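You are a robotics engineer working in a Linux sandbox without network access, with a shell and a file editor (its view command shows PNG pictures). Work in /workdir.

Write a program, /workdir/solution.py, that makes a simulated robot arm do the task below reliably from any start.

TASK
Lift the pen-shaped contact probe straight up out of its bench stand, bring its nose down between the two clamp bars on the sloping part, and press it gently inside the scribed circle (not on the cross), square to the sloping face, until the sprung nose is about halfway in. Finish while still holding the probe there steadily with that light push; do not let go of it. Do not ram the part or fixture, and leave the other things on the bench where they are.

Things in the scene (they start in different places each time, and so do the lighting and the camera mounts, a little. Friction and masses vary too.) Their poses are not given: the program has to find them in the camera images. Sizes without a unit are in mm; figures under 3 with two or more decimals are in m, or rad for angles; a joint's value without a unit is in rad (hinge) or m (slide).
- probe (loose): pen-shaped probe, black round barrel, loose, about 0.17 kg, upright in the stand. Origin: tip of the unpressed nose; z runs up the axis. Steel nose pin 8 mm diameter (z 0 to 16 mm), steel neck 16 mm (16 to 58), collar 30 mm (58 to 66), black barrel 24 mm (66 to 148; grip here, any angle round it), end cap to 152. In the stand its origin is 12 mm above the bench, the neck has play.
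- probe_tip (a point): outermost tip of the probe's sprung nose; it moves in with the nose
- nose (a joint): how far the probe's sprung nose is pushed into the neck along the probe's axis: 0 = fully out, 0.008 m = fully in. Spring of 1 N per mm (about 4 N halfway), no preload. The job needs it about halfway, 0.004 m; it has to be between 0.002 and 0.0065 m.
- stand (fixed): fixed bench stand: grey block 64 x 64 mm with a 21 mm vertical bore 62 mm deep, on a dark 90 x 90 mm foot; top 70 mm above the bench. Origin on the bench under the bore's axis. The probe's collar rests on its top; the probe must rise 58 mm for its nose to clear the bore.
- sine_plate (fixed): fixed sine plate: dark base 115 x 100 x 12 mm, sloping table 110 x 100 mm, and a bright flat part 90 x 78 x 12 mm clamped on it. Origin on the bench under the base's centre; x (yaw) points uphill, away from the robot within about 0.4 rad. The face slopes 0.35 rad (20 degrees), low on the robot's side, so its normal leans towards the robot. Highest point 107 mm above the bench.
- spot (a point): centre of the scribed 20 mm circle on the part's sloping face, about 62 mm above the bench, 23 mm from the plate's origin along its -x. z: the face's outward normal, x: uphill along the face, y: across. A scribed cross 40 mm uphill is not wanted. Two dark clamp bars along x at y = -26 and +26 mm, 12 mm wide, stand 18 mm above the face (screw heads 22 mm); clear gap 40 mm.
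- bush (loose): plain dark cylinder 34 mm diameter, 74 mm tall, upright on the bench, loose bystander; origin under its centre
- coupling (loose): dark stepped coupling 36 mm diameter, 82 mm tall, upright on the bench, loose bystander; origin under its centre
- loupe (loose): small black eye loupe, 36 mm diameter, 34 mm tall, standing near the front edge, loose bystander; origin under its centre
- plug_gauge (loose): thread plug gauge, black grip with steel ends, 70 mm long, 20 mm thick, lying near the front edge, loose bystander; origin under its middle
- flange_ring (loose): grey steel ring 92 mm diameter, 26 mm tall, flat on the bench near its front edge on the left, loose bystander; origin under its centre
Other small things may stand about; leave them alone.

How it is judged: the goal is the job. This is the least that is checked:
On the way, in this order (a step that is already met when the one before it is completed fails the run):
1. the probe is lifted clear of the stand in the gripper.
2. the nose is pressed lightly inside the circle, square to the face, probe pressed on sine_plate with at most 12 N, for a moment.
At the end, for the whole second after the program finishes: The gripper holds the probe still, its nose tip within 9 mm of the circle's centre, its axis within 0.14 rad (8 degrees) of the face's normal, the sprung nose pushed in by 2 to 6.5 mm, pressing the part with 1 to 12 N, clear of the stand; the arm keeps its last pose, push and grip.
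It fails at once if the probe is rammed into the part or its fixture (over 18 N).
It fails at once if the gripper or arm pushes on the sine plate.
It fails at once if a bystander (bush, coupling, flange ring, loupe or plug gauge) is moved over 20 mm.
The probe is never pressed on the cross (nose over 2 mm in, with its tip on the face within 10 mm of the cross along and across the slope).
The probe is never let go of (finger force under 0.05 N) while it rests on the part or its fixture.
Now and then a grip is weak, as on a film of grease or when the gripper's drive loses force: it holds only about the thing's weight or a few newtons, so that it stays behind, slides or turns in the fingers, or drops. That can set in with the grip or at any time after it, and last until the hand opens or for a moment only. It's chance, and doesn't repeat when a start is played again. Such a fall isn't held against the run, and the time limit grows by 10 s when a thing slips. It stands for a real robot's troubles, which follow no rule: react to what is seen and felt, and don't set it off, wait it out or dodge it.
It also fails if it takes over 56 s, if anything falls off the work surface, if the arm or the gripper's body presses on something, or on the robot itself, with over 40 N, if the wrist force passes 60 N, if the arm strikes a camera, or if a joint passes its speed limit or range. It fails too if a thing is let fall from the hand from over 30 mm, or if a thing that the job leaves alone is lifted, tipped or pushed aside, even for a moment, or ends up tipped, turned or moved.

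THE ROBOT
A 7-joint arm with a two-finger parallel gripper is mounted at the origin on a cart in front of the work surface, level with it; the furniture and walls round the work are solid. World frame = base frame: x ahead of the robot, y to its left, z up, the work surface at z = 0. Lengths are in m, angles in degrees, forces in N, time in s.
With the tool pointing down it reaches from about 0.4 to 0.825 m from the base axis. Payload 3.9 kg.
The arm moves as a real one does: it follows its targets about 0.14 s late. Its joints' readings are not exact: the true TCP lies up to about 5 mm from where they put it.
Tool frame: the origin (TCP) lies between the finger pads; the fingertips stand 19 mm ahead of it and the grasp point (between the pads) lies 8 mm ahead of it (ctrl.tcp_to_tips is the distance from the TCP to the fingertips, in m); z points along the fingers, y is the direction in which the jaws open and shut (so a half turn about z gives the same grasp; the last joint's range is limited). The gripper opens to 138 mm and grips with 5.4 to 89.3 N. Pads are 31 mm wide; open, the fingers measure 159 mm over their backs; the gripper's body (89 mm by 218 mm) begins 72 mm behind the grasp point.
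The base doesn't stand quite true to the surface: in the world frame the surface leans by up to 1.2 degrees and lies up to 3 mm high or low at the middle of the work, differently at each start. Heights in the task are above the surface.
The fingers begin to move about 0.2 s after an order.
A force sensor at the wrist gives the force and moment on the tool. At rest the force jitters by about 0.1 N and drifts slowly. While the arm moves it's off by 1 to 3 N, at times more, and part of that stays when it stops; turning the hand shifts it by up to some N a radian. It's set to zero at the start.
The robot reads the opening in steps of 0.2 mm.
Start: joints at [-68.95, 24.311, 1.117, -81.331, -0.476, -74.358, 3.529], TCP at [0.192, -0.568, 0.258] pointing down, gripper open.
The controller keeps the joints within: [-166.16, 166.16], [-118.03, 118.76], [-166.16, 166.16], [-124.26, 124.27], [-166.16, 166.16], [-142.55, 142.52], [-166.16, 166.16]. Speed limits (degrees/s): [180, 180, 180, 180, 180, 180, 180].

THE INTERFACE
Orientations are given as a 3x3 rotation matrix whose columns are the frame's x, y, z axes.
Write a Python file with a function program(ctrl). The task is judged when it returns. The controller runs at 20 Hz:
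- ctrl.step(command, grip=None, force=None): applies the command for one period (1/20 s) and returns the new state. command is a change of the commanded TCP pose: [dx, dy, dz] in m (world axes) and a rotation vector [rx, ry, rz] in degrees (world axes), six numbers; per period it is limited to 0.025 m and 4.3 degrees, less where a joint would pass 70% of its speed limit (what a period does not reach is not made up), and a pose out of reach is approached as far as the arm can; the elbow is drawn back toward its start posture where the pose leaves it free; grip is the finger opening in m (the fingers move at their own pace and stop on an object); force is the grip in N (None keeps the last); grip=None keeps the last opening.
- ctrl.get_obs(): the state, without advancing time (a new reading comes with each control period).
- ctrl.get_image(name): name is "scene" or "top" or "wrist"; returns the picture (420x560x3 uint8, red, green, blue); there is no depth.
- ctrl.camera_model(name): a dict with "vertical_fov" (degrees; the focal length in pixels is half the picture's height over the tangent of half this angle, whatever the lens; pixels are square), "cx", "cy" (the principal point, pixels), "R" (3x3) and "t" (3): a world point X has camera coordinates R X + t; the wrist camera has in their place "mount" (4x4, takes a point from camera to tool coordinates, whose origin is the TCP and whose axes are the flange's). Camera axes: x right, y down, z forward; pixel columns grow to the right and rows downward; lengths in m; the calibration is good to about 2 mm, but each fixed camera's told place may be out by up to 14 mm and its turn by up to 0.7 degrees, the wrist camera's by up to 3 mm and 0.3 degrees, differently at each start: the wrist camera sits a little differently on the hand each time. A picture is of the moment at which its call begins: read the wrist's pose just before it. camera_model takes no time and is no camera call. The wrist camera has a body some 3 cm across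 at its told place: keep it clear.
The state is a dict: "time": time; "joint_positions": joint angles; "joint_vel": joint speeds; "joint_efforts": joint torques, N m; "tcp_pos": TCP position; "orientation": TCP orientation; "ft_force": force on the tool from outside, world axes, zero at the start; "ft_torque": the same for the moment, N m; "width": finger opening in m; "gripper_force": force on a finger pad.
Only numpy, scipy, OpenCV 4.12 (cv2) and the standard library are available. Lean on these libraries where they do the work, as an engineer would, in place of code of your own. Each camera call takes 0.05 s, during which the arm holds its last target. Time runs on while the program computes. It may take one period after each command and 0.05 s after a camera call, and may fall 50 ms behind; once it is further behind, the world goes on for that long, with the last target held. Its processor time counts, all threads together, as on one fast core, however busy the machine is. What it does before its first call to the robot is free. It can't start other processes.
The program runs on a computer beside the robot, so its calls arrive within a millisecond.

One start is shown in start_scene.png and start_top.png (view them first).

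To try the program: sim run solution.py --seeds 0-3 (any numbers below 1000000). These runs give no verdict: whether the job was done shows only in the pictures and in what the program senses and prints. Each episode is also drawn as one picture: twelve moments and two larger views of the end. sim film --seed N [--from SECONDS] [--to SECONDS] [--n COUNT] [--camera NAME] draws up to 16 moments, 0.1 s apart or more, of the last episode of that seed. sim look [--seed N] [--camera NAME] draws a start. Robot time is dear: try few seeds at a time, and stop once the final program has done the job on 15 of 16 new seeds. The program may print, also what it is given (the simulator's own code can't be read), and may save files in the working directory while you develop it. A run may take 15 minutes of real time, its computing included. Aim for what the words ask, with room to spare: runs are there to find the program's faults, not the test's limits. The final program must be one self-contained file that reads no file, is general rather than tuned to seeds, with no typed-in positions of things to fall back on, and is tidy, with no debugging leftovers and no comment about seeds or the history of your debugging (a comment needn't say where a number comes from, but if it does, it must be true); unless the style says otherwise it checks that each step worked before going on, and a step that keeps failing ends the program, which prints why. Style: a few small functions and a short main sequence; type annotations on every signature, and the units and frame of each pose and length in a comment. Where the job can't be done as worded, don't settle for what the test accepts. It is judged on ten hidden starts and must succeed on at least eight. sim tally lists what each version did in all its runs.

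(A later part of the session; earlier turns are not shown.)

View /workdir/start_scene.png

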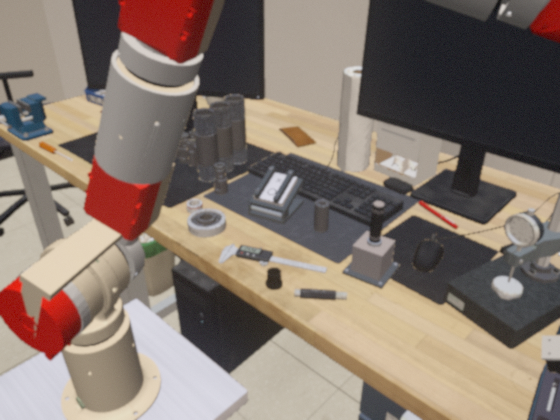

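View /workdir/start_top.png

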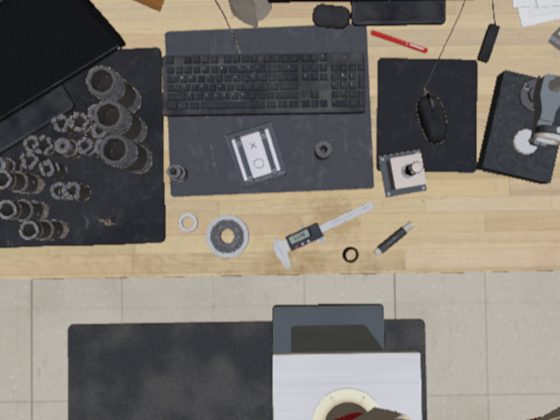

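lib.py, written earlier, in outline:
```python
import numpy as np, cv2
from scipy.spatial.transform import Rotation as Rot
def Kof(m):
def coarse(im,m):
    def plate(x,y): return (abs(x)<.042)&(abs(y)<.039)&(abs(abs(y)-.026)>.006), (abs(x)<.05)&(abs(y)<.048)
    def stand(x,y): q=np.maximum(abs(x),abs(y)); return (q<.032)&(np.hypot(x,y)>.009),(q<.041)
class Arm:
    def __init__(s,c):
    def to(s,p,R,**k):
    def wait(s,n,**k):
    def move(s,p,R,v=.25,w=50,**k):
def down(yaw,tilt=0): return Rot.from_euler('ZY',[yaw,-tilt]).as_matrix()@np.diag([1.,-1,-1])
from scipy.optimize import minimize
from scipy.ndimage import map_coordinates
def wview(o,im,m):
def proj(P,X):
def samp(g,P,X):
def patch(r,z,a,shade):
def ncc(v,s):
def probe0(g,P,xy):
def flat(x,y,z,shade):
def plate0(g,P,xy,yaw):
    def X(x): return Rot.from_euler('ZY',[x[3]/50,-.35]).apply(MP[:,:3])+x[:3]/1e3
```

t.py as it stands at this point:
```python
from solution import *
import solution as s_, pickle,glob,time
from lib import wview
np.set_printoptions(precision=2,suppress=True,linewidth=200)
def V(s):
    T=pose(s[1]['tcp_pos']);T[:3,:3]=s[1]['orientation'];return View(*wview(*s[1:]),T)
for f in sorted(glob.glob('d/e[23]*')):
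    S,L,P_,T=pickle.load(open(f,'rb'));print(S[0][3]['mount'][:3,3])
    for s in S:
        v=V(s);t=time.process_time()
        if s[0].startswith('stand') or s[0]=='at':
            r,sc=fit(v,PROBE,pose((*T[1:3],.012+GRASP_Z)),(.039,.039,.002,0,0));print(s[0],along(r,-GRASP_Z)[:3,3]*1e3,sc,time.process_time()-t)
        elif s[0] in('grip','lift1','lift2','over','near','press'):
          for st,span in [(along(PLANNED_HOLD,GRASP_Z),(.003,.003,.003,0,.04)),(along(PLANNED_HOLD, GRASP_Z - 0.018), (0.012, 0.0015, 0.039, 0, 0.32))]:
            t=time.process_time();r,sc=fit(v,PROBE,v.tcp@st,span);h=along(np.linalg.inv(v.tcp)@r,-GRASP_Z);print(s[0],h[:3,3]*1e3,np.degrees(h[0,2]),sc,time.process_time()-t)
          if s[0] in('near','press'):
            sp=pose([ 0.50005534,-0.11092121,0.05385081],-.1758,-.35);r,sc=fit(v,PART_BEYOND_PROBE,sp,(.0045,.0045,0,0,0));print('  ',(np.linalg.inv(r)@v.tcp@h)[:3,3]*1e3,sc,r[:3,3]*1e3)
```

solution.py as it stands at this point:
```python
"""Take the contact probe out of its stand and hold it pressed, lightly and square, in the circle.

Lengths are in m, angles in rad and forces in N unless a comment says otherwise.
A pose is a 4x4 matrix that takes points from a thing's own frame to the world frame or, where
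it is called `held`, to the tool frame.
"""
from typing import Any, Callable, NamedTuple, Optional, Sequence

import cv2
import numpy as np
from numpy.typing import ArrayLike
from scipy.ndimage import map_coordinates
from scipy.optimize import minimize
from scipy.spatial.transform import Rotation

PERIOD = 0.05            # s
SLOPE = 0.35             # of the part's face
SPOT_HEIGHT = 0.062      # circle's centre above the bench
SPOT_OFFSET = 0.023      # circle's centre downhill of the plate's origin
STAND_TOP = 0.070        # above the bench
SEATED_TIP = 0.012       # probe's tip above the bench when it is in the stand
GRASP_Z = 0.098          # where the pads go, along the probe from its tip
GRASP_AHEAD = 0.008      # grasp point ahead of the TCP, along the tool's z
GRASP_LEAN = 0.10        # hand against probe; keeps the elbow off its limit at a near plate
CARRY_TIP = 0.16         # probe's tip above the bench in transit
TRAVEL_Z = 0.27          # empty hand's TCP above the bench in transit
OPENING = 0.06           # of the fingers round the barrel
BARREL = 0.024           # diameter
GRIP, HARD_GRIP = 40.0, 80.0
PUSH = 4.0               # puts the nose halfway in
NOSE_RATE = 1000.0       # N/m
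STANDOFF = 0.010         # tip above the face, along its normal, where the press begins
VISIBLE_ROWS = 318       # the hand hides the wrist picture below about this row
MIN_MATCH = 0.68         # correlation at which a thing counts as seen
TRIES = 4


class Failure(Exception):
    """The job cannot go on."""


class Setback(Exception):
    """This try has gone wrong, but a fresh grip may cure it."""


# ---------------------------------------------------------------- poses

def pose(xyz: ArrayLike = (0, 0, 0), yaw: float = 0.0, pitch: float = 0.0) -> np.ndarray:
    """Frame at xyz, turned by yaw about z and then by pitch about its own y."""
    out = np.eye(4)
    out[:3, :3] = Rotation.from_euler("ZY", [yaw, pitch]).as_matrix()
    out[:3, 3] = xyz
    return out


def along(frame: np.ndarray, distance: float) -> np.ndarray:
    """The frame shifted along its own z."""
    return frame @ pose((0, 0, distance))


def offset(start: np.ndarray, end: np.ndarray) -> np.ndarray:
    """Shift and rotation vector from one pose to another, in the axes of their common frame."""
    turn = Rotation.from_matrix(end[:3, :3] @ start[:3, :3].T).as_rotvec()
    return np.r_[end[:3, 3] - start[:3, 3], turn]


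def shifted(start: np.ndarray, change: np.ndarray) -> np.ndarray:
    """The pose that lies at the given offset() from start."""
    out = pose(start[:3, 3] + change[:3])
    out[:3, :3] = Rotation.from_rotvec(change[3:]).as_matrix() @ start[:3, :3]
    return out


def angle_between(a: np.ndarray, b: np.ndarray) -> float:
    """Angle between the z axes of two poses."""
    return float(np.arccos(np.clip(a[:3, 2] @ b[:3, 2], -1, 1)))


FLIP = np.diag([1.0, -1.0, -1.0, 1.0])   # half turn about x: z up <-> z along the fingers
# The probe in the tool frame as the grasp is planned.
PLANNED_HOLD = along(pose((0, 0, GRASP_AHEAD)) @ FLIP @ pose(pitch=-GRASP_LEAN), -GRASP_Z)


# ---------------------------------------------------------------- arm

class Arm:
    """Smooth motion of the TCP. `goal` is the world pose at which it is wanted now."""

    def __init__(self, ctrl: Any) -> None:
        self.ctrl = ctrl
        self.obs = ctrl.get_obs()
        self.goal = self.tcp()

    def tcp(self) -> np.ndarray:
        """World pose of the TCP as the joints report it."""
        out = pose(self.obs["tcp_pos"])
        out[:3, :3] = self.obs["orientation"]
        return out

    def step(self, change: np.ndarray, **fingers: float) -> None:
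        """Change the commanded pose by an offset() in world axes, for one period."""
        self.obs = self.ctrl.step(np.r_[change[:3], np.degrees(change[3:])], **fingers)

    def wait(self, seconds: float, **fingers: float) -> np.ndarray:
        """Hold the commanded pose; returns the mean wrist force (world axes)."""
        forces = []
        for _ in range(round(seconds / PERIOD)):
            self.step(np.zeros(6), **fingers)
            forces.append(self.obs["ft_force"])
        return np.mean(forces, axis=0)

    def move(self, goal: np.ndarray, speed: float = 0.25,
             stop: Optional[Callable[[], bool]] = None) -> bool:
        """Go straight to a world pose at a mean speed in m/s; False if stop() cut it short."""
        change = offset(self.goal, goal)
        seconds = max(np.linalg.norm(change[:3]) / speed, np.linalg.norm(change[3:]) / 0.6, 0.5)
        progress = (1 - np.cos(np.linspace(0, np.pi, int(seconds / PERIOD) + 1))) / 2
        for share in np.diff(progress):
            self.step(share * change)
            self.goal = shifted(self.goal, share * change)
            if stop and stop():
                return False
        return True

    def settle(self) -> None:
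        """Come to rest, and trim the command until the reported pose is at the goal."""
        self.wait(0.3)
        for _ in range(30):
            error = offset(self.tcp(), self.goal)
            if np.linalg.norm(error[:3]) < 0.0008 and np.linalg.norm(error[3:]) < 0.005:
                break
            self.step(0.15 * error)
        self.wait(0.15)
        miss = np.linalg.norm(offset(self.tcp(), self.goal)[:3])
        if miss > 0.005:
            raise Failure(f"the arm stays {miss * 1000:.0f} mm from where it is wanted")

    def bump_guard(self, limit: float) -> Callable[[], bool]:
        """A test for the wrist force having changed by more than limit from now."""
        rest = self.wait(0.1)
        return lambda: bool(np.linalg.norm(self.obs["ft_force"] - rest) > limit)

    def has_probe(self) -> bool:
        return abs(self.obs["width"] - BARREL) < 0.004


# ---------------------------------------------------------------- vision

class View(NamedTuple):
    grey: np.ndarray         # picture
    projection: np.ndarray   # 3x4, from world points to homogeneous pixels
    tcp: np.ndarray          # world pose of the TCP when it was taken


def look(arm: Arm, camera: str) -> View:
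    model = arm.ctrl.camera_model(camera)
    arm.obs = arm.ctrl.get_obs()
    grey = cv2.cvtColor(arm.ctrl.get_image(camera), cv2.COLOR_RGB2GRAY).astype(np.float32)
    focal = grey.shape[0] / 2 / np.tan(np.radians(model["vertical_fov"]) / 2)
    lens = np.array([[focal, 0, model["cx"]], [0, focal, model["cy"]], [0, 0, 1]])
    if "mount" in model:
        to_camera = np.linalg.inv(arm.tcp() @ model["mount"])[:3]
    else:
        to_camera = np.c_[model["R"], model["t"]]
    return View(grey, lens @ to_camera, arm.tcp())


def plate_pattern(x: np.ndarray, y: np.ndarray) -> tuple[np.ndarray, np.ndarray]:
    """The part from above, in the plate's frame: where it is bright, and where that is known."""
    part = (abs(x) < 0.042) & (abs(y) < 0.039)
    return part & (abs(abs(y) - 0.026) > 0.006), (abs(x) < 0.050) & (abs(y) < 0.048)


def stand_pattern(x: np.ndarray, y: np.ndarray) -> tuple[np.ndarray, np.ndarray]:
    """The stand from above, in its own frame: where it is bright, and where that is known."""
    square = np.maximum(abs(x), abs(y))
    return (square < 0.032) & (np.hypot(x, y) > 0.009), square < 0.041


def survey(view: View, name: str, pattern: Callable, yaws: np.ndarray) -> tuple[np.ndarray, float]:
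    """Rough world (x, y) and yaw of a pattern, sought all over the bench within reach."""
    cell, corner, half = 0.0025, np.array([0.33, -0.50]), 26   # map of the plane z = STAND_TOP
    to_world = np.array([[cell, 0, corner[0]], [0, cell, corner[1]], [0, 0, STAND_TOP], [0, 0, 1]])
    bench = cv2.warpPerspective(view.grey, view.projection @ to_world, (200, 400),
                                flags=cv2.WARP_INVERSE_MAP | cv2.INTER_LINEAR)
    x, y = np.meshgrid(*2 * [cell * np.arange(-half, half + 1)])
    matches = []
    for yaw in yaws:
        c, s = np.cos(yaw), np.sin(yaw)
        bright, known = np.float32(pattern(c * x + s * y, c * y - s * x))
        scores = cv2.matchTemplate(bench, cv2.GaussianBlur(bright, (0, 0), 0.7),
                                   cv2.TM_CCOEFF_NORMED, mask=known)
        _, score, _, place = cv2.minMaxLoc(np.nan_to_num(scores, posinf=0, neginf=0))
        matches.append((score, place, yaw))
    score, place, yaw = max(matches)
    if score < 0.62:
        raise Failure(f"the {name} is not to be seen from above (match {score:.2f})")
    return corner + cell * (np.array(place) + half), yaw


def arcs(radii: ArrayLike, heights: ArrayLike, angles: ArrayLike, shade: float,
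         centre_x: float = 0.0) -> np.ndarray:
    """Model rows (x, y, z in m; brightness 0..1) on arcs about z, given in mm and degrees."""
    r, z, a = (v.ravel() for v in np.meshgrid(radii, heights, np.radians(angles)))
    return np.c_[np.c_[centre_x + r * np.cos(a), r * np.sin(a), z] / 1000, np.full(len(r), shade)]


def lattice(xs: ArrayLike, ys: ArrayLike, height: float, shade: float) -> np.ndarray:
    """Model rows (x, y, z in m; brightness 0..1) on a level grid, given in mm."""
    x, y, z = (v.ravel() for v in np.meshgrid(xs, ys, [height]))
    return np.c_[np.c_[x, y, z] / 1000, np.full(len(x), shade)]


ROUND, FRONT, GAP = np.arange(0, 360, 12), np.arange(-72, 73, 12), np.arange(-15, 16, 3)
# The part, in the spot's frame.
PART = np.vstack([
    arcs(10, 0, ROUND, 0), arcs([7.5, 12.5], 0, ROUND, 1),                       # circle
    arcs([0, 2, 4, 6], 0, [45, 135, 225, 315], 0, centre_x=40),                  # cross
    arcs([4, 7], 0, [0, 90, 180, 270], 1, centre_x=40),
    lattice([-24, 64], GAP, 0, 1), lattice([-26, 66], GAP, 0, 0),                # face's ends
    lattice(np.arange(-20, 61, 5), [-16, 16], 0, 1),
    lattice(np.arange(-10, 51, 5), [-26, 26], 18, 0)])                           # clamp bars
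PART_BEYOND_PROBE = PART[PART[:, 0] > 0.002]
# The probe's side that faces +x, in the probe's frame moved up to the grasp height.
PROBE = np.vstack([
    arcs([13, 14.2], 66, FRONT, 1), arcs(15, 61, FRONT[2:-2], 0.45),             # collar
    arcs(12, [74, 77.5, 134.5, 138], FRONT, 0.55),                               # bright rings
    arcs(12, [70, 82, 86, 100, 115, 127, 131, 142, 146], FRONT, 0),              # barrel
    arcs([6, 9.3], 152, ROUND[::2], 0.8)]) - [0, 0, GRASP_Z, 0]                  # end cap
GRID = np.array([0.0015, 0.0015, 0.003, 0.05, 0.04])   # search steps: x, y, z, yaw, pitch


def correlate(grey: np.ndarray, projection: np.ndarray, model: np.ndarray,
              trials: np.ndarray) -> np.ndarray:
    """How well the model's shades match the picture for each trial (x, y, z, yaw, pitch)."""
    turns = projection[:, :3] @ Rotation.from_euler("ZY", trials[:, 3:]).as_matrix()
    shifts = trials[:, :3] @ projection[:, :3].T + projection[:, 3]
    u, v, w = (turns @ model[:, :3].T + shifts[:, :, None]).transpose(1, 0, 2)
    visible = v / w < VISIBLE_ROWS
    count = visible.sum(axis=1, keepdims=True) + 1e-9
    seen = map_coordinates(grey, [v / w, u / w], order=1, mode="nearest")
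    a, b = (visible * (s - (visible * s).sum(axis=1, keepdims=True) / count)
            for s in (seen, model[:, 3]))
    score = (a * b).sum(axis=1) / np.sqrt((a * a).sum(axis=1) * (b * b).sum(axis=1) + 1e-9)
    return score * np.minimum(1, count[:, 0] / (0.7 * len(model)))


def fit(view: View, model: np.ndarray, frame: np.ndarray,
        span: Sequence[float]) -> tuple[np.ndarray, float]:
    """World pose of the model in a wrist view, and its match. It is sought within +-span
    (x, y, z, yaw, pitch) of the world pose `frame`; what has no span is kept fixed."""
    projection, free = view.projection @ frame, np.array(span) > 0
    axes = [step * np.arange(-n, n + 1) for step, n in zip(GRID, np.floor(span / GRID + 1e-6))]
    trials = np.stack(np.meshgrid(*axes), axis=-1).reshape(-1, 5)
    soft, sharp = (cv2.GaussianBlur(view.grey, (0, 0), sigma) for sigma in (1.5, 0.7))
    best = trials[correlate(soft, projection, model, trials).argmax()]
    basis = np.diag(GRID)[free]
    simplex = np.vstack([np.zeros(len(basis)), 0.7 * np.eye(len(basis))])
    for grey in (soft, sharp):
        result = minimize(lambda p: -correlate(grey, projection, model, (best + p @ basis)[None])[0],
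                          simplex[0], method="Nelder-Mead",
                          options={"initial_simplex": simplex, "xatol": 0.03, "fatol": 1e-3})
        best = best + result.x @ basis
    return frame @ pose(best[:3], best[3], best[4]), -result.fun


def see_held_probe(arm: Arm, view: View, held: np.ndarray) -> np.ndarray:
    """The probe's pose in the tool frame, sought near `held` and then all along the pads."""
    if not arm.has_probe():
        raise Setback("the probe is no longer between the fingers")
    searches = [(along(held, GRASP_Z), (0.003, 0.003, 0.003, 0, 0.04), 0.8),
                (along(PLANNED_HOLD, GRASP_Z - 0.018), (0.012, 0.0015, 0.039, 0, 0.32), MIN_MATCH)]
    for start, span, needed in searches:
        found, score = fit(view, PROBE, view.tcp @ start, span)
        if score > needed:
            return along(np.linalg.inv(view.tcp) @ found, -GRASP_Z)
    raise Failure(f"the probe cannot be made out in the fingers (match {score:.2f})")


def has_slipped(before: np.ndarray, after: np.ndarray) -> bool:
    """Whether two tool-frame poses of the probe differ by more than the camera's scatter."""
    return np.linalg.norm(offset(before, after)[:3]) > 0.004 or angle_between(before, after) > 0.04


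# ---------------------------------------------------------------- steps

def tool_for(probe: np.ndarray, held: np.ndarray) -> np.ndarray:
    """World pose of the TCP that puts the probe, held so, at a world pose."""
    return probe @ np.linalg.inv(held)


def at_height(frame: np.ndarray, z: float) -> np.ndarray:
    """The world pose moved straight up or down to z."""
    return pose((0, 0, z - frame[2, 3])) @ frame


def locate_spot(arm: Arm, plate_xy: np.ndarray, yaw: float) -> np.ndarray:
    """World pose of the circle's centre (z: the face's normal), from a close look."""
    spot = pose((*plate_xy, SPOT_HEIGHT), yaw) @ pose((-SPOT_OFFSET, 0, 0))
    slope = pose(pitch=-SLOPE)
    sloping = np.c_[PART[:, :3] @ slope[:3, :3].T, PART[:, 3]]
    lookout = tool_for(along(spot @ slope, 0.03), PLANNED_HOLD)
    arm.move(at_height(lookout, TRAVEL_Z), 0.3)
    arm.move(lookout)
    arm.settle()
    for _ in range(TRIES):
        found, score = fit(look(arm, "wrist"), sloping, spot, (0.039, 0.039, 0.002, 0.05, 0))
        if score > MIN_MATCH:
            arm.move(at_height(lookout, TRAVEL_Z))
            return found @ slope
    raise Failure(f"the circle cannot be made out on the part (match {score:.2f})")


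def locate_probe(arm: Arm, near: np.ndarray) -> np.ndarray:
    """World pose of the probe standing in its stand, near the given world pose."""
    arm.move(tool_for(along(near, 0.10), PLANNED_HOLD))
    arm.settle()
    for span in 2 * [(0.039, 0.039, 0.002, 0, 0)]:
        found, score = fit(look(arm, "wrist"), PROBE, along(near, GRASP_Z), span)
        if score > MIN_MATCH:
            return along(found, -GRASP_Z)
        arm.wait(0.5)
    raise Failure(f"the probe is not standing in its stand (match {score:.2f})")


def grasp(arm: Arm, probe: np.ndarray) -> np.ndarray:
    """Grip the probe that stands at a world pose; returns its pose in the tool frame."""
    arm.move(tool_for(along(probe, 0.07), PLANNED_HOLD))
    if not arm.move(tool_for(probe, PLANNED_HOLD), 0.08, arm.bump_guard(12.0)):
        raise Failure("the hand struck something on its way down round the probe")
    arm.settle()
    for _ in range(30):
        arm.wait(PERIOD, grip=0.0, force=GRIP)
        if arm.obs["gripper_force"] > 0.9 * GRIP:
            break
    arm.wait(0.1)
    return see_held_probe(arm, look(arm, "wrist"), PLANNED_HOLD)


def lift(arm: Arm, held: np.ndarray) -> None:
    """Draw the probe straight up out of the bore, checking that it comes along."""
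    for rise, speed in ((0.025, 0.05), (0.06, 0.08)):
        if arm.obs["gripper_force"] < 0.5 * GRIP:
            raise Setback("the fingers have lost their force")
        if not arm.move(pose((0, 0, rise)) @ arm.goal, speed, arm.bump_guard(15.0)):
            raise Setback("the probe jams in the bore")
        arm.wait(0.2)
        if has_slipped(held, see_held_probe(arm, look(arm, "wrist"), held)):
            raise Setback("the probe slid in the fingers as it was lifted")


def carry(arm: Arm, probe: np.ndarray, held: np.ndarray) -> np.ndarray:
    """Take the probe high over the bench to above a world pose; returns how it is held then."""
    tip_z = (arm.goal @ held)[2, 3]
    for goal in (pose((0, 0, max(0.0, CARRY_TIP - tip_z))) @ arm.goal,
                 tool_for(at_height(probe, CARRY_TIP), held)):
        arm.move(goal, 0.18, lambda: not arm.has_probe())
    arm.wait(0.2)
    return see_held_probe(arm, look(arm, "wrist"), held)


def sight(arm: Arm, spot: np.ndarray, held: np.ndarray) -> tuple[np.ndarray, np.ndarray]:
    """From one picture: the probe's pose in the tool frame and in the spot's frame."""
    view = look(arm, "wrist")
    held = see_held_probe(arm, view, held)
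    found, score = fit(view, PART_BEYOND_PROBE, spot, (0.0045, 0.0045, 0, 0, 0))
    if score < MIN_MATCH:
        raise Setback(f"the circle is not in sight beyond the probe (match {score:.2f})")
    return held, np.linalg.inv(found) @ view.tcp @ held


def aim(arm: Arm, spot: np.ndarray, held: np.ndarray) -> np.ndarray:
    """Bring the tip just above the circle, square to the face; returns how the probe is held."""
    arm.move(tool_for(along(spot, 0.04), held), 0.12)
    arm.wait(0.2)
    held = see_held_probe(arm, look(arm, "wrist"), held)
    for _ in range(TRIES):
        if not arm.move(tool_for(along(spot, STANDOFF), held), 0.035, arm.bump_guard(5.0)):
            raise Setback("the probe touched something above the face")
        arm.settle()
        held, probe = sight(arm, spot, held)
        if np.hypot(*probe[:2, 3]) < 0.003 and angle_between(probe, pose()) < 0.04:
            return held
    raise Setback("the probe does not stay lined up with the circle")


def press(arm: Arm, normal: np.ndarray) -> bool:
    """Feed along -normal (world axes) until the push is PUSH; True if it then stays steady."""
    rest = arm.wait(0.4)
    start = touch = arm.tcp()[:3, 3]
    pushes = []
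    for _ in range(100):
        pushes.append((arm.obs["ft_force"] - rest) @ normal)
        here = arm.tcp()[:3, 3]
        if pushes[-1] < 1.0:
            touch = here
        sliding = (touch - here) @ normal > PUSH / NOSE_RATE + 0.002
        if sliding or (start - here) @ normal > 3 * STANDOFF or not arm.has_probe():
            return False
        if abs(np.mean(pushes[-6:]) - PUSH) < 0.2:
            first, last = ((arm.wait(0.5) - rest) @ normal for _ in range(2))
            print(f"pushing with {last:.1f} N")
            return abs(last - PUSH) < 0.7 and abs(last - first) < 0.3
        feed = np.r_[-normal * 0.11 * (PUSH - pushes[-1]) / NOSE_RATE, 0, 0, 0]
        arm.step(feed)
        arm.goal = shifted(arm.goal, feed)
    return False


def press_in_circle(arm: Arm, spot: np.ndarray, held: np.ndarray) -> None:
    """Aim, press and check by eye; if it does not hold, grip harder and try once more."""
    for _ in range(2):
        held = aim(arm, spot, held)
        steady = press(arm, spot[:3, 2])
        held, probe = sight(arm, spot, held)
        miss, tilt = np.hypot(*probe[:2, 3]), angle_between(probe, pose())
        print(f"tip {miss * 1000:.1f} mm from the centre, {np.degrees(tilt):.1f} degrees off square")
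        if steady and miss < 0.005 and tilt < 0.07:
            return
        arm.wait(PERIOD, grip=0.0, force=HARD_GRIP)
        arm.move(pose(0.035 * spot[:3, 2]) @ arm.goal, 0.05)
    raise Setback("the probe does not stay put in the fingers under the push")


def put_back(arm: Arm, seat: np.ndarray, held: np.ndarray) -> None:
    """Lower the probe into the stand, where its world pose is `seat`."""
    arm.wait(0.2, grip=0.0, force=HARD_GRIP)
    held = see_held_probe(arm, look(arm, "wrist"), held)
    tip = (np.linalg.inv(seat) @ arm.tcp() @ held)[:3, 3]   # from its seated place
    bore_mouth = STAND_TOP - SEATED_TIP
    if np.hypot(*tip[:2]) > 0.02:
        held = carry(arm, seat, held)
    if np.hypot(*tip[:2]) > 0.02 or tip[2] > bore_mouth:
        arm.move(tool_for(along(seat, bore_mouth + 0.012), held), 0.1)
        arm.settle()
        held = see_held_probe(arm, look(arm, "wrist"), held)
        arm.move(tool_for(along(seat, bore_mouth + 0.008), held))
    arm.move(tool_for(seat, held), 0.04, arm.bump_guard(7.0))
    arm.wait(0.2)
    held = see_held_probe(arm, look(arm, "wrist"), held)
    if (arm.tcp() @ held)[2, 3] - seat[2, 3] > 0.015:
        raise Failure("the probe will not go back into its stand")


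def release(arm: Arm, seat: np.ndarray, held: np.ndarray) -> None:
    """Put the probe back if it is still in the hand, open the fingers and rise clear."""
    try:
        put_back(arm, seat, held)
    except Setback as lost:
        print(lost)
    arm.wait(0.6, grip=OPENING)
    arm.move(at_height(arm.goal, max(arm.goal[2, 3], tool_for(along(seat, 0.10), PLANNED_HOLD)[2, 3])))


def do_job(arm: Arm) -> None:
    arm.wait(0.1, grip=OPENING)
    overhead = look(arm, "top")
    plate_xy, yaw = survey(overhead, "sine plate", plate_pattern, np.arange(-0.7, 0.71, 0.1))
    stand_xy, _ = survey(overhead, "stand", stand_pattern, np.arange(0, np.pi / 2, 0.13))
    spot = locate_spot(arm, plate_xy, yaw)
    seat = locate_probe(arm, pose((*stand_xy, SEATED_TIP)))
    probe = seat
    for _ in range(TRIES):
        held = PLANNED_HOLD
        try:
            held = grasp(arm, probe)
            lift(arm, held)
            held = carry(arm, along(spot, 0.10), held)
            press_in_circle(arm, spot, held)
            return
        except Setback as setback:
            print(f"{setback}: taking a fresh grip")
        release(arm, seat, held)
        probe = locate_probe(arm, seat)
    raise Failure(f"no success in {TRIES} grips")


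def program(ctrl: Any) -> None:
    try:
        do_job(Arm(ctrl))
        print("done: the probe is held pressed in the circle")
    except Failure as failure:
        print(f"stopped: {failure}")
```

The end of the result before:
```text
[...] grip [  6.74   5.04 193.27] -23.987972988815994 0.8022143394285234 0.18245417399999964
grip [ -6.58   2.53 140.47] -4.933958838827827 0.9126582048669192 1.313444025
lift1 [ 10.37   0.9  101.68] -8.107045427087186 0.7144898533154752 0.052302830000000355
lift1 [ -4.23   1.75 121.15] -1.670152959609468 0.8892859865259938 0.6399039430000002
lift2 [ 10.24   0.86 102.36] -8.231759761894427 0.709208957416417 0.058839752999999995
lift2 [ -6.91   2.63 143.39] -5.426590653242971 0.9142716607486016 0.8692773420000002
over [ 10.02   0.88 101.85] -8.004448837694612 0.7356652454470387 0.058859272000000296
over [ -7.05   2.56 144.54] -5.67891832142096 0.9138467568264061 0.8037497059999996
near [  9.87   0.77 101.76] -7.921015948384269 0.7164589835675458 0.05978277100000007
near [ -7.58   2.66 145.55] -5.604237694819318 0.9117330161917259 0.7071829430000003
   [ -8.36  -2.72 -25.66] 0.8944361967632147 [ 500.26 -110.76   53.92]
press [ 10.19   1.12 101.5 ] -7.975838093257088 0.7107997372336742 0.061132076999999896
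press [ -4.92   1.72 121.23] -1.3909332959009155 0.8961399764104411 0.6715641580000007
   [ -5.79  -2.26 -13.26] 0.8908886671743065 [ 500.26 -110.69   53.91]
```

```bash
cd /workdir; cat > t2.py <<'E'
from solution import *
import pickle,glob,time
from lib import wview,proj,samp
np.set_printoptions(precision=2,suppress=True,linewidth=200)
def V(s):
    T=pose(s[1]['tcp_pos']);T[:3,:3]=s[1]['orientation'];return View(*wview(*s[1:]),T)
def standfit(v,xy,yaw):
    g,P=v[:2];gr=np.hypot(cv2.Sobel(g,5,1,0),cv2.Sobel(g,5,0,1))
    t=np.linspace(-.03,.03,40);E=np.vstack([np.c_[t,t*0+.032],np.c_[t,t*0-.032],np.c_[t*0+.032,t],np.c_[t*0-.032,t]]);E=np.c_[E,E[:,0]*0+.07]
    x=np.r_[xy*1e3,0,np.degrees(yaw)]
    for b in (3,1.5,.8):
        gb=cv2.GaussianBlur(np.minimum(gr,200),(0,0),b)
        x=minimize(lambda x:-samp(gb,P,Rotation.from_euler('z',x[3],degrees=True).apply(E)+x[:3]/1e3).mean(),x,method='Nelder-Mead',options=dict(initial_simplex=x+np.vstack([np.zeros(4),np.eye(4)*2]))).x
    return x
D=[]
for f,xy in zip(sorted(glob.glob('d/e[23]*')),[(.555,.233),(.568,-.072),(.5735,.2165)]):
    S,L,P_,T=pickle.load(open(f,'rb'))
    for s in S:
        if s[0].startswith('stand') or s[0]=='at':
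            x=standfit(V(s),np.array(xy),T[3]);D.append((V(s),x))
            if __name__=='__main__':print(s[0],x)
if __name__=='__main__':
  O=[cv2.resize(S[i][2][200:330,255:355,::-1],None,fx=6,fy=6,interpolation=cv2.INTER_CUBIC) for i in (2,5,8)]
  cv2.imwrite('m.png',np.hstack(O))
E
python3 t2.py
```

View /workdir/m.png

```text
stand_far [555.88 233.45   1.38  84.76]
stand_near [555.65 233.53  -0.39  84.94]
stand_at [555.72 233.66  -0.51  85.1 ]
stand_far [574.34 -74.47  36.42  13.38]
stand_near [568.85 -72.06   2.21  13.52]
stand_at [569.06 -71.98   2.37  13.53]
stand [575.17 217.43   0.27  63.79]
at [575.08 217.68   0.13  64.12]
```

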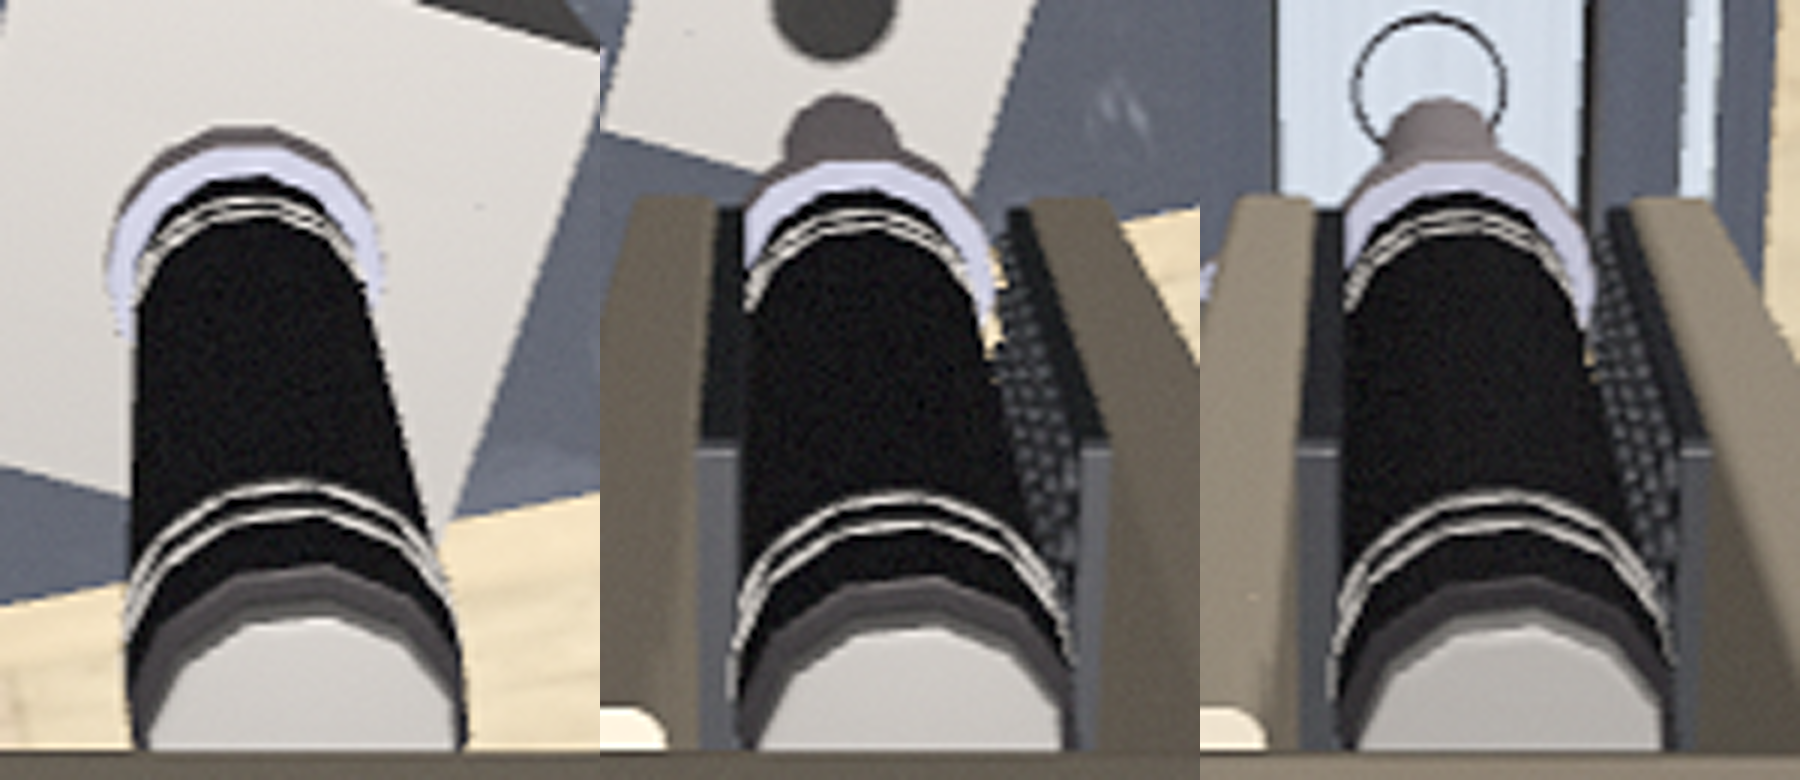

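```bash
cd /workdir; cat > t3.py <<'E'
from t2 import *
D=[d for d in D if abs(d[1][2])<10]
F=np.arange(-72,73,8);W=np.arange(-96,97,8)
def model(q):
    z1,z2,z3,z4,rr,rc,rcol,rb=q
    return np.vstack([arcs(rr,[z1,z2,z3,z4],F,.7),arcs(rr,[z1-4,z2+4,z3-3,(z3+z4)/2,z4+3],F[2:-2],0),
      arcs(rc-.6,152,W,.8),arcs(rc+.6,152,W,.3),arcs((rcol+rb)/2,66,F,1),arcs(rcol+.8,66,F[3:-3],.4)])-[0,0,GRASP_Z,0]
def sc(v,M,x,z,b=.6):
    T=pose((x[0]/1e3,x[1]/1e3,z/1e3+.012+GRASP_Z));T[:3,:3]=Rotation.from_rotvec([x[2]/50,x[3]/50,0]).as_matrix()
    return correlate(cv2.GaussianBlur(v.grey,(0,0),b),v.projection@T,M,np.zeros((1,5)))[0]
def nm(f,x,s): return minimize(f,x,method='Nelder-Mead',options=dict(initial_simplex=x+np.vstack([0*x,np.eye(len(x))*s]),xatol=.02,fatol=1e-4))
q=np.array([74,77.5,134.5,138.5,12,10.3,15,12]);X=[np.r_[d[1][:2],0,0] for d in D]
D=[D[i] for i in (1,2,4,6)];X=[X[i] for i in (1,2,4,6)]
for it in range(4):
    M=model(q);R=[nm(lambda x:-sc(v,M,x,s[2],1.2 if it==0 else .6),x,.7) for (v,s),x in zip(D,X)];X=[r.x for r in R]
    q=nm(lambda q:-sum(sc(v,model(q),x,s[2]) for (v,s),x in zip(D,X)),q,.5).x;print(q,[round(-r.fun,3) for r in R])
for (v,s),x in zip(D,X): print(x[:2]-s[:2],x[2:]*1.15)
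E
python3 t3.py
```

```text
[ 73.92  77.07 134.82 138.91  11.98  10.39  15.05  11.97] [np.float64(0.545), np.float64(0.582), np.float64(0.653), np.float64(0.729)]
[ 73.61  76.95 134.92 139.06  11.94  10.41  15.07  12.19] [np.float64(0.636), np.float64(0.702), np.float64(0.777), np.float64(0.865)]
[ 73.43  76.81 135.01 139.17  11.91  10.36  15.09  11.74] [np.float64(0.635), np.float64(0.705), np.float64(0.782), np.float64(0.88)]
[ 73.31  76.76 135.15 139.32  11.9   10.35  15.1   11.77] [np.float64(0.637), np.float64(0.711), np.float64(0.788), np.float64(0.886)]
[0.4 0.1] [-0.25  1.09]
[0.24 0.09] [-0.32  1.11]
[-0.37 -0.73] [0.64 0.31]
[-0.72 -0.6 ] [0.73 0.15]
```

```bash
cd /workdir; python3 - <<'E'
s=open('solution.py').read()
a=s.index('PROBE = np.vstack');b=s.index('GRID =')
s=s[:a]+'''PROBE = np.vstack([
    arcs(13.4, 66, FRONT, 1), arcs(15, 62, FRONT[3:-3], 0.45),                   # collar
    arcs(11.9, [73.2, 76.8, 135.2, 139.2], FRONT, 0.65),                         # bright rings
    arcs(11.9, [69.5, 81, 105, 132, 137.2, 142.2], FRONT[2:-2], 0.1),            # barrel
    arcs(9.7, 152, 1.3 * FRONT, 0.75), arcs(11.1, 152, 1.3 * FRONT, 0.3),        # end cap's rim
]) - [0, 0, GRASP_Z, 0]
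'''+s[b:]
s=s.replace("np.arange(-72, 73, 12)","np.arange(-72, 73, 8)")
open('solution.py','w').write(s)
E
python3 t.py
```

```text
[ 0.08 -0.01 -0.16]
stand_far [552.59 232.23  -8.1 ] 0.6333150685553678 0.26082610399999995
stand_near [552.04 232.    -6.7 ] 0.6892178334568916 0.21124290999999995
stand_at [552.48 232.33  -0.3 ] 0.789075792514415 0.18262294400000023
[ 0.08 -0.01 -0.16]
stand_far [566.9  -72.94   6.56] 0.667672662483149 0.17350292900000008
stand_near [566.64 -72.97   7.3 ] 0.7312106746285453 0.17149679200000012
stand_at [567.04 -73.14   9.9 ] 0.8071298720590389 0.15928208500000007
[ 0.08 -0.01 -0.16]
stand [573.84 216.61   8.76] 0.7125590444066398 0.17536691499999968
at [573.61 216.92  10.35] 0.8637062552333001 0.1528902620000001
grip [  6.85   1.92 123.49] -6.5529889093143465 0.7178393102295584 0.10337416399999988
grip [ -5.38   1.92 121.49] -1.0553464355304822 0.8804466975842814 1.5892679680000001
lift1 [  9.69   1.   105.32] -3.8692232535386832 0.6434766203084568 0.06119867600000006
lift1 [ -5.22   1.86 121.02] -1.0182603544085786 0.8830912313789654 1.2676091860000005
lift2 [  1.61   1.81 121.83] -6.45609021684833 0.6705565661647633 0.11756743599999986
lift2 [ -5.25   1.85 121.13] -1.0088963407349334 0.8834617653621708 0.6982759700000001
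over [  2.54   1.03 106.83] -3.2533125858804905 0.5911138299600378 0.07677353399999998
over [ -5.25   1.82 121.09] -1.0259275138148527 0.8641442120658336 0.9338552889999994
near [  6.     2.14 133.66] -8.528183764804789 0.6231725192342419 0.09454387700000044
near [ -5.41   1.8  120.94] -0.9281634095781375 0.8618023725331785 0.6829060279999997
   [-6.17 -1.83 -1.05] 0.8944361967632147 [ 500.26 -110.76   53.92]
press [  5.81   2.05 131.07] -7.829960526050657 0.6203824406613109 0.09322148300000066
press [ -5.5    1.76 119.4 ] -0.5311137603808298 0.8578513353587046 0.7472881670000007
   [ -6.37  -2.3  -11.43] 0.8908886671743065 [ 500.26 -110.69   53.91]
```

```bash
cd /workdir; cat > t4.py <<'E'
from t2 import *
S3=S
def model(A,B):
    F=np.linspace(-A,A,19)
    return np.vstack([arcs(13.4,66,np.linspace(-B,B,19),1),arcs(15,62,F[3:-3],.45),arcs(11.9,[73.2,76.8,135.2,139.2],F,.65),arcs(11.9,[69.5,81,105,132,137.2,142.2],F[2:-2],.1),arcs(9.7,152,1.3*F,.75),arcs(11.1,152,1.3*F,.3)])-[0,0,GRASP_Z,0]
def model2(A,w):
    F=np.linspace(-A,A,19)
    return np.vstack([arcs(13.4,66,F*.7,1),arcs(11.9,[73.2,76.8,135.2,139.2],F,.65),arcs(11.9+w,[71,133.2],F,.1),arcs(11.9-w,[79.5,141.4],F,.1),arcs(11.9,137.2,F*.7,.1),arcs(9.7,152,1.3*F,.75),arcs(11.1,152,1.3*F,.3)])-[0,0,GRASP_Z,0]
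for name,M in [('72',model(72,72)),('72/45',model(72,45)),('55',model(55,45)),('85',model(85,45)),('m2',model2(72,0)),('m2w',model2(72,.4)),('m2w85',model2(85,.6))]:
    out=[]
    for v,x in D:
        if abs(x[2])<10 and v.tcp[2,3]<.16:
            r,sc=fit(v,M,pose((x[0]/1e3,x[1]/1e3,x[2]/1e3+.012+GRASP_Z)),(.002,.002,.003,0,.04));out.append((round(r[2,3]*1e3-x[2]-110,1),round(sc,2)))
    for s in S3[3:]:
        v=V(s);r,sc=fit(v,M,v.tcp@pose((-.002,0,.012))@FLIP,(.002,.002,.003,0,.04));out.append((round(110-along(np.linalg.inv(v.tcp)@r,-GRASP_Z)[2,3]*1e3,1),round(sc,2)))
    print(name,np.array(out).T)
E
python3 t4.py
```

```text
72 [[-11.3   -8.3   -9.8   -8.9  -14.8  -14.2   -2.5   -2.3  -12.4 ]
 [  0.79   0.81   0.89   0.88   0.88   0.88   0.85   0.85   0.85]]
72/45 [[-11.1   -8.2  -14.8   -2.5   -2.8   -2.4   -2.1   -2.3   -2.9 ]
 [  0.79   0.81   0.88   0.88   0.89   0.89   0.87   0.87   0.86]]
55 [[-10.4   -2.6   -2.3   -2.4   -2.4   -2.2   -2.4   -2.5   -2.6 ]
 [  0.85   0.86   0.92   0.93   0.93   0.93   0.9    0.9    0.89]]
85 [[-13.   -13.6   -9.1  -15.2   -6.    -2.3   -2.3   -2.8   -2.5 ]
 [  0.74   0.73   0.8    0.81   0.82   0.82   0.81   0.8    0.8 ]]
m2 [[-12.4  -14.5  -24.9   -2.6   -2.5   -2.3   -2.7   -2.5   -2.3 ]
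 [  0.74   0.72   0.79   0.79   0.79   0.79   0.8    0.8    0.79]]
m2w [[-12.9   -9.2  -20.1   -2.    -8.3   -2.6   -0.7   -1.9   -2.7 ]
 [  0.75   0.75   0.82   0.84   0.85   0.85   0.84   0.84   0.83]]
m2w85 [[-13.   -24.3  -27.8   -2.1   -2.2   -2.    -4.1   -1.9   -1.8 ]
 [  0.69   0.67   0.71   0.79   0.79   0.79   0.78   0.78   0.77]]
```

```bash
cd /workdir; python3 - <<'E'
s=open('solution.py').read()
def rep(a,b,new):
    global s
    i=s.index(a);j=s.index(b,i);s=s[:i]+new+s[j:]
def sub(a,b):
    global s
    assert s.count(a)==1,a
    s=s.replace(a,b)
rep('ROUND, FRONT, GAP','# The part, in',"""ROUND, FRONT = np.arange(0, 360, 12), np.arange(-54, 55, 6)   # degrees
GAP, SIDE = np.arange(-15, 16, 3), np.arange(-28, 29, 4)      # mm
""")
rep("# The probe's side that",'GRID =','''# The edges of the stand's top, in the frame of a probe seated in it.
STAND_EDGES = np.vstack([lattice(*axes, 58, shade) for half, shade in ((29, 0), (32, 1), (35, 0))
                         for axes in (([-half, half], SIDE), (SIDE, [-half, half]))])
# The probe's side that faces +x, in the probe's frame.
PROBE = np.vstack([
    arcs(13.4, 66, 0.8 * FRONT, 1), arcs(15, 62, FRONT[3:-3], 0.45),             # collar
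    arcs(11.9, [73.2, 76.8, 135.2, 139.2], FRONT, 0.65),                         # bright rings
    arcs(11.9, [69.5, 81, 105, 132, 137.2, 142.2], FRONT[2:-2], 0.1),            # barrel
    arcs(9.7, 152, 1.3 * FRONT, 0.75), arcs(11.1, 152, 1.3 * FRONT, 0.3)])       # end cap's rim
''')
sub("GRID = np.array([0.0015, 0.0015, 0.003, 0.05, 0.04])","GRID = np.array([0.0015, 0.0015, 0.003, 0.05, 0.025])")
sub("""    shifts = trials[:, :3] @ projection[:, :3].T + projection[:, 3]
    u, v, w = (turns @ model[:, :3].T + shifts[:, :, None]).transpose(1, 0, 2)
""","""    points = model[:, :3].T + trials[:, :3, None]
    u, v, w = (turns @ points + projection[:, 3:]).transpose(1, 0, 2)
""")
rep("def fit(","    axes = [",'''def fit(view: View, model: np.ndarray, frame: np.ndarray, span: Sequence[float],
        pivot: float = 0.0) -> tuple[np.ndarray, float]:
    """World pose of the model in a wrist view, and its match. It is sought within +-span
    (x, y, z, yaw, pitch) of the world pose `frame`, turning about the point `pivot` up its z
    axis; what has no span is kept fixed."""
    frame, model = along(frame, pivot), model - [0, 0, pivot, 0]
    projection, free = view.projection @ frame, np.array(span) > 0
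''')
rep("    return frame @ pose(best[:3]","def has_slipped",'''    return along(frame @ pose(yaw=best[3], pitch=best[4]) @ pose(best[:3]), -pivot), -result.fun


def see_resting_probe(view: View, rest: np.ndarray) -> np.ndarray:
    """World pose of the probe, which rests near the world pose `rest` and at its height.
    One picture tells distance poorly, so the height is taken from what the probe rests on."""
    found, score = fit(view, PROBE, rest, (0.009, 0.006, 0, 0, 0.1), GRASP_Z)
    if score < MIN_MATCH:
        raise Setback(f"the probe is not where it should rest (match {score:.2f})")
    return found


def see_held_probe(arm: Arm, view: View, held: np.ndarray) -> np.ndarray:
    """The probe's pose in the tool frame, allowing for a slide or a turn since it was `held`."""
    if not arm.has_probe():
        raise Setback("the probe is no longer between the fingers")
    pads = (np.linalg.inv(held) @ [0, 0, GRASP_AHEAD, 1])[2]   # along the probe from its tip
    found, score = fit(view, PROBE, view.tcp @ held, (0, 0.001, 0.06, 0, 0.35), pads)
    if score < MIN_MATCH - 0.1:
        raise Failure(f"the probe cannot be made out in the fingers (match {score:.2f})")
    return np.linalg.inv(view.tcp) @ found


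''')
rep("def locate_probe","def grasp",'''def locate_seat(arm: Arm, stand_xy: np.ndarray, yaw: float) -> np.ndarray:
    """World pose of a probe seated in the stand (x: away from the robot), from a close look."""
    rough = pose((*stand_xy, SEATED_TIP))
    arm.move(tool_for(along(rough, 0.11), PLANNED_HOLD))
    arm.move(tool_for(along(rough, 0.085), PLANNED_HOLD))
    arm.settle()
    for _ in range(TRIES):
        view = look(arm, "wrist")
        edges = np.minimum(np.hypot(*cv2.spatialGradient(view.grey.astype(np.uint8))), 150)
        found, score = fit(view._replace(grey=edges), STAND_EDGES, rough @ pose(yaw=yaw),
                           (0.039, 0.039, 0.002, 0.05, 0))
        if score > MIN_MATCH - 0.1:
            return pose(found[:3, 3])
    raise Failure(f"the stand cannot be made out (match {score:.2f})")


''')
rep("def grasp","    if not arm.move(tool_for(probe",'''def grasp(arm: Arm, seat: np.ndarray) -> np.ndarray:
    """Grip the probe seated at a world pose; returns its pose in the tool frame."""
    arm.move(tool_for(along(seat, 0.07), PLANNED_HOLD))
    try:
        probe = pose(see_resting_probe(look(arm, "wrist"), seat)[:3, 3])
    except Setback as absent:
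        raise Failure("the probe is not standing in its stand") from absent
''')
sub("""    arm.wait(0.1)
    return see_held_probe(arm, look(arm, "wrist"), PLANNED_HOLD)""","""    arm.wait(0.1)
    view = look(arm, "wrist")
    return np.linalg.inv(view.tcp) @ see_resting_probe(view, seat)""")
rep("def sight","def aim",'''def see_spot(view: View, spot: np.ndarray) -> np.ndarray:
    """World pose of the spot as it is seen past the probe, near the world pose `spot`."""
    found, score = fit(view, PART_BEYOND_PROBE, spot, (0.0045, 0.0045, 0, 0, 0))
    if score < MIN_MATCH:
        raise Setback(f"the circle is not in sight beyond the probe (match {score:.2f})")
    return found


def misalignment(probe: np.ndarray, spot: np.ndarray) -> tuple[float, float]:
    """From two world poses: the tip's distance from the spot along the face, and the tilt."""
    return float(np.hypot(*(np.linalg.inv(spot) @ probe)[:2, 3])), angle_between(probe, spot)


''')
rep("        held, probe = sight(arm, spot, held)\n        if np","            return held",'''        view = look(arm, "wrist")
        held, spot = see_held_probe(arm, view, held), see_spot(view, spot)
        miss, tilt = misalignment(view.tcp @ held, spot)
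        if miss < 0.003 and tilt < 0.04:
''')
sub("along(spot, 0.04), held), 0.12","along(spot, 0.05), held), 0.12")
sub("STANDOFF = 0.010","STANDOFF = 0.016")
sub("for _ in range(100):\n        pushes","for _ in range(140):\n        pushes")
sub("> 3 * STANDOFF","> 2.5 * STANDOFF")
rep("        held, probe = sight(arm, spot, held)\n","        print(f\"tip",'''        view = look(arm, "wrist")
        held, seen = see_held_probe(arm, view, held), see_spot(view, spot)
        probe = see_resting_probe(view, along(seen, -PUSH / NOSE_RATE))
        miss, tilt = misalignment(probe, seen)
''')
sub("stand_xy, _ =","stand_xy, stand_yaw =")
rep("    seat = locate_probe","    for _ in","    seat = locate_seat(arm, stand_xy, stand_yaw)\n")
sub("grasp(arm, probe)","grasp(arm, seat)")
sub("        probe = locate_probe(arm, seat)\n","")
open('solution.py','w').write(s)
E
cat > t.py <<'E'
from t2 import *
for f in sorted(glob.glob('d/e[23]*')):
    S,L,P_,T=pickle.load(open(f,'rb'))
    for s in S:
        v=V(s);t=time.process_time()
        if s[0].startswith('stand') or s[0]=='at':
            edges = np.minimum(np.hypot(*cv2.spatialGradient(v.grey.astype(np.uint8))), 150)
            r,sc=fit(v._replace(grey=edges),STAND_EDGES,pose((*T[1:3],.012),T[3]),(.039,.039,.002,.05,0));seat=pose(r[:3,3]);print(s[0],r[:3,3]*1e3,sc,time.process_time()-t)
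            r,sc=fit(v,PROBE,seat,(0.009, 0.006, 0, 0, 0.1), GRASP_Z);print('   probe',r[:3,3]*1e3,sc)
        elif s[0] in('grip','lift1','lift2','over','near','press'):
            if s[0]=='grip': h=np.linalg.inv(v.tcp)@see_resting_probe(v,seat)
            t=time.process_time();r,sc=fit(v,PROBE,v.tcp@h,(0, 0.001, 0.06, 0, 0.35),.1);h=np.linalg.inv(v.tcp)@r;print(s[0],h[:3,3]*1e3,np.degrees(h[0,2]),sc,time.process_time()-t)
            if s[0] in('near','press'):
              sp=see_spot(v,pose([ 0.50005534,-0.11092121,0.05385081],-.1758,-.35));print('  ',(np.linalg.inv(sp)@v.tcp@h)[:3,3]*1e3,misalignment(see_resting_probe(v,along(sp,-.005)),sp))
E
python3 t.py
```

```text
stand_far [555.75 233.44  14.51] 0.8075532461778464 0.47288733900000013
   probe [554.45 233.89  14.52] 0.6897933627724944
stand_near [555.78 233.27  10.89] 0.7941638730998878 0.2654369710000002
   probe [554.12 233.62  10.9 ] 0.743282069915913
stand_at [555.73 233.65  11.84] 0.7985280552466897 0.23917324200000012
   probe [554.17 233.98  11.85] 0.8291498069609978
stand_far [568.63 -72.05  13.75] 0.7833819348089236 0.24622715299999998
   probe [567.92 -72.73  13.75] 0.7018508040803875
stand_near [568.96 -71.96  15.74] 0.7356242931221043 0.2591934189999998
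   probe [568.17 -72.71  15.74] 0.7712607897751255
stand_at [569.05 -71.92  14.72] 0.8260827204652145 0.33755920800000005
   probe [568.15 -72.92  14.73] 0.8650650263525952
stand [575.42 217.48  12.76] 0.8187720283812582 0.2806105729999997
   probe [574.45 216.54  12.76] 0.7563006799612303
at [575.34 217.9   13.96] 0.761922094161696 0.25307193500000036
   probe [574.36 216.62  13.96] 0.9086516057113485
grip [ -3.21   2.   108.24] 0.8508399308355649 0.9137293523871075 0.06379136999999968
lift1 [ -3.11   2.02 108.33] 0.7955604740779229 0.9129147489813455 0.06484156600000013
lift2 [ -3.23   2.   108.38] 0.8627355887532261 0.9151146960563431 0.07042813199999998
over [ -3.11   1.93 108.3 ] 0.7893593178470664 0.8886910211813019 0.06524299700000036
near [ -3.14   1.93 108.28] 0.804286865741257 0.8892161055430245 0.08203005200000035
   [-3.88 -1.94 11.6 ] (0.007005508361803496, 0.02688678058206026)
press [ -3.45   2.04 108.16] 0.9909452983810936 0.8825530557256576 0.062416245000000536
   [-4.31 -2.56 -0.19] (0.005780357467148604, 0.009808547766432413)
```

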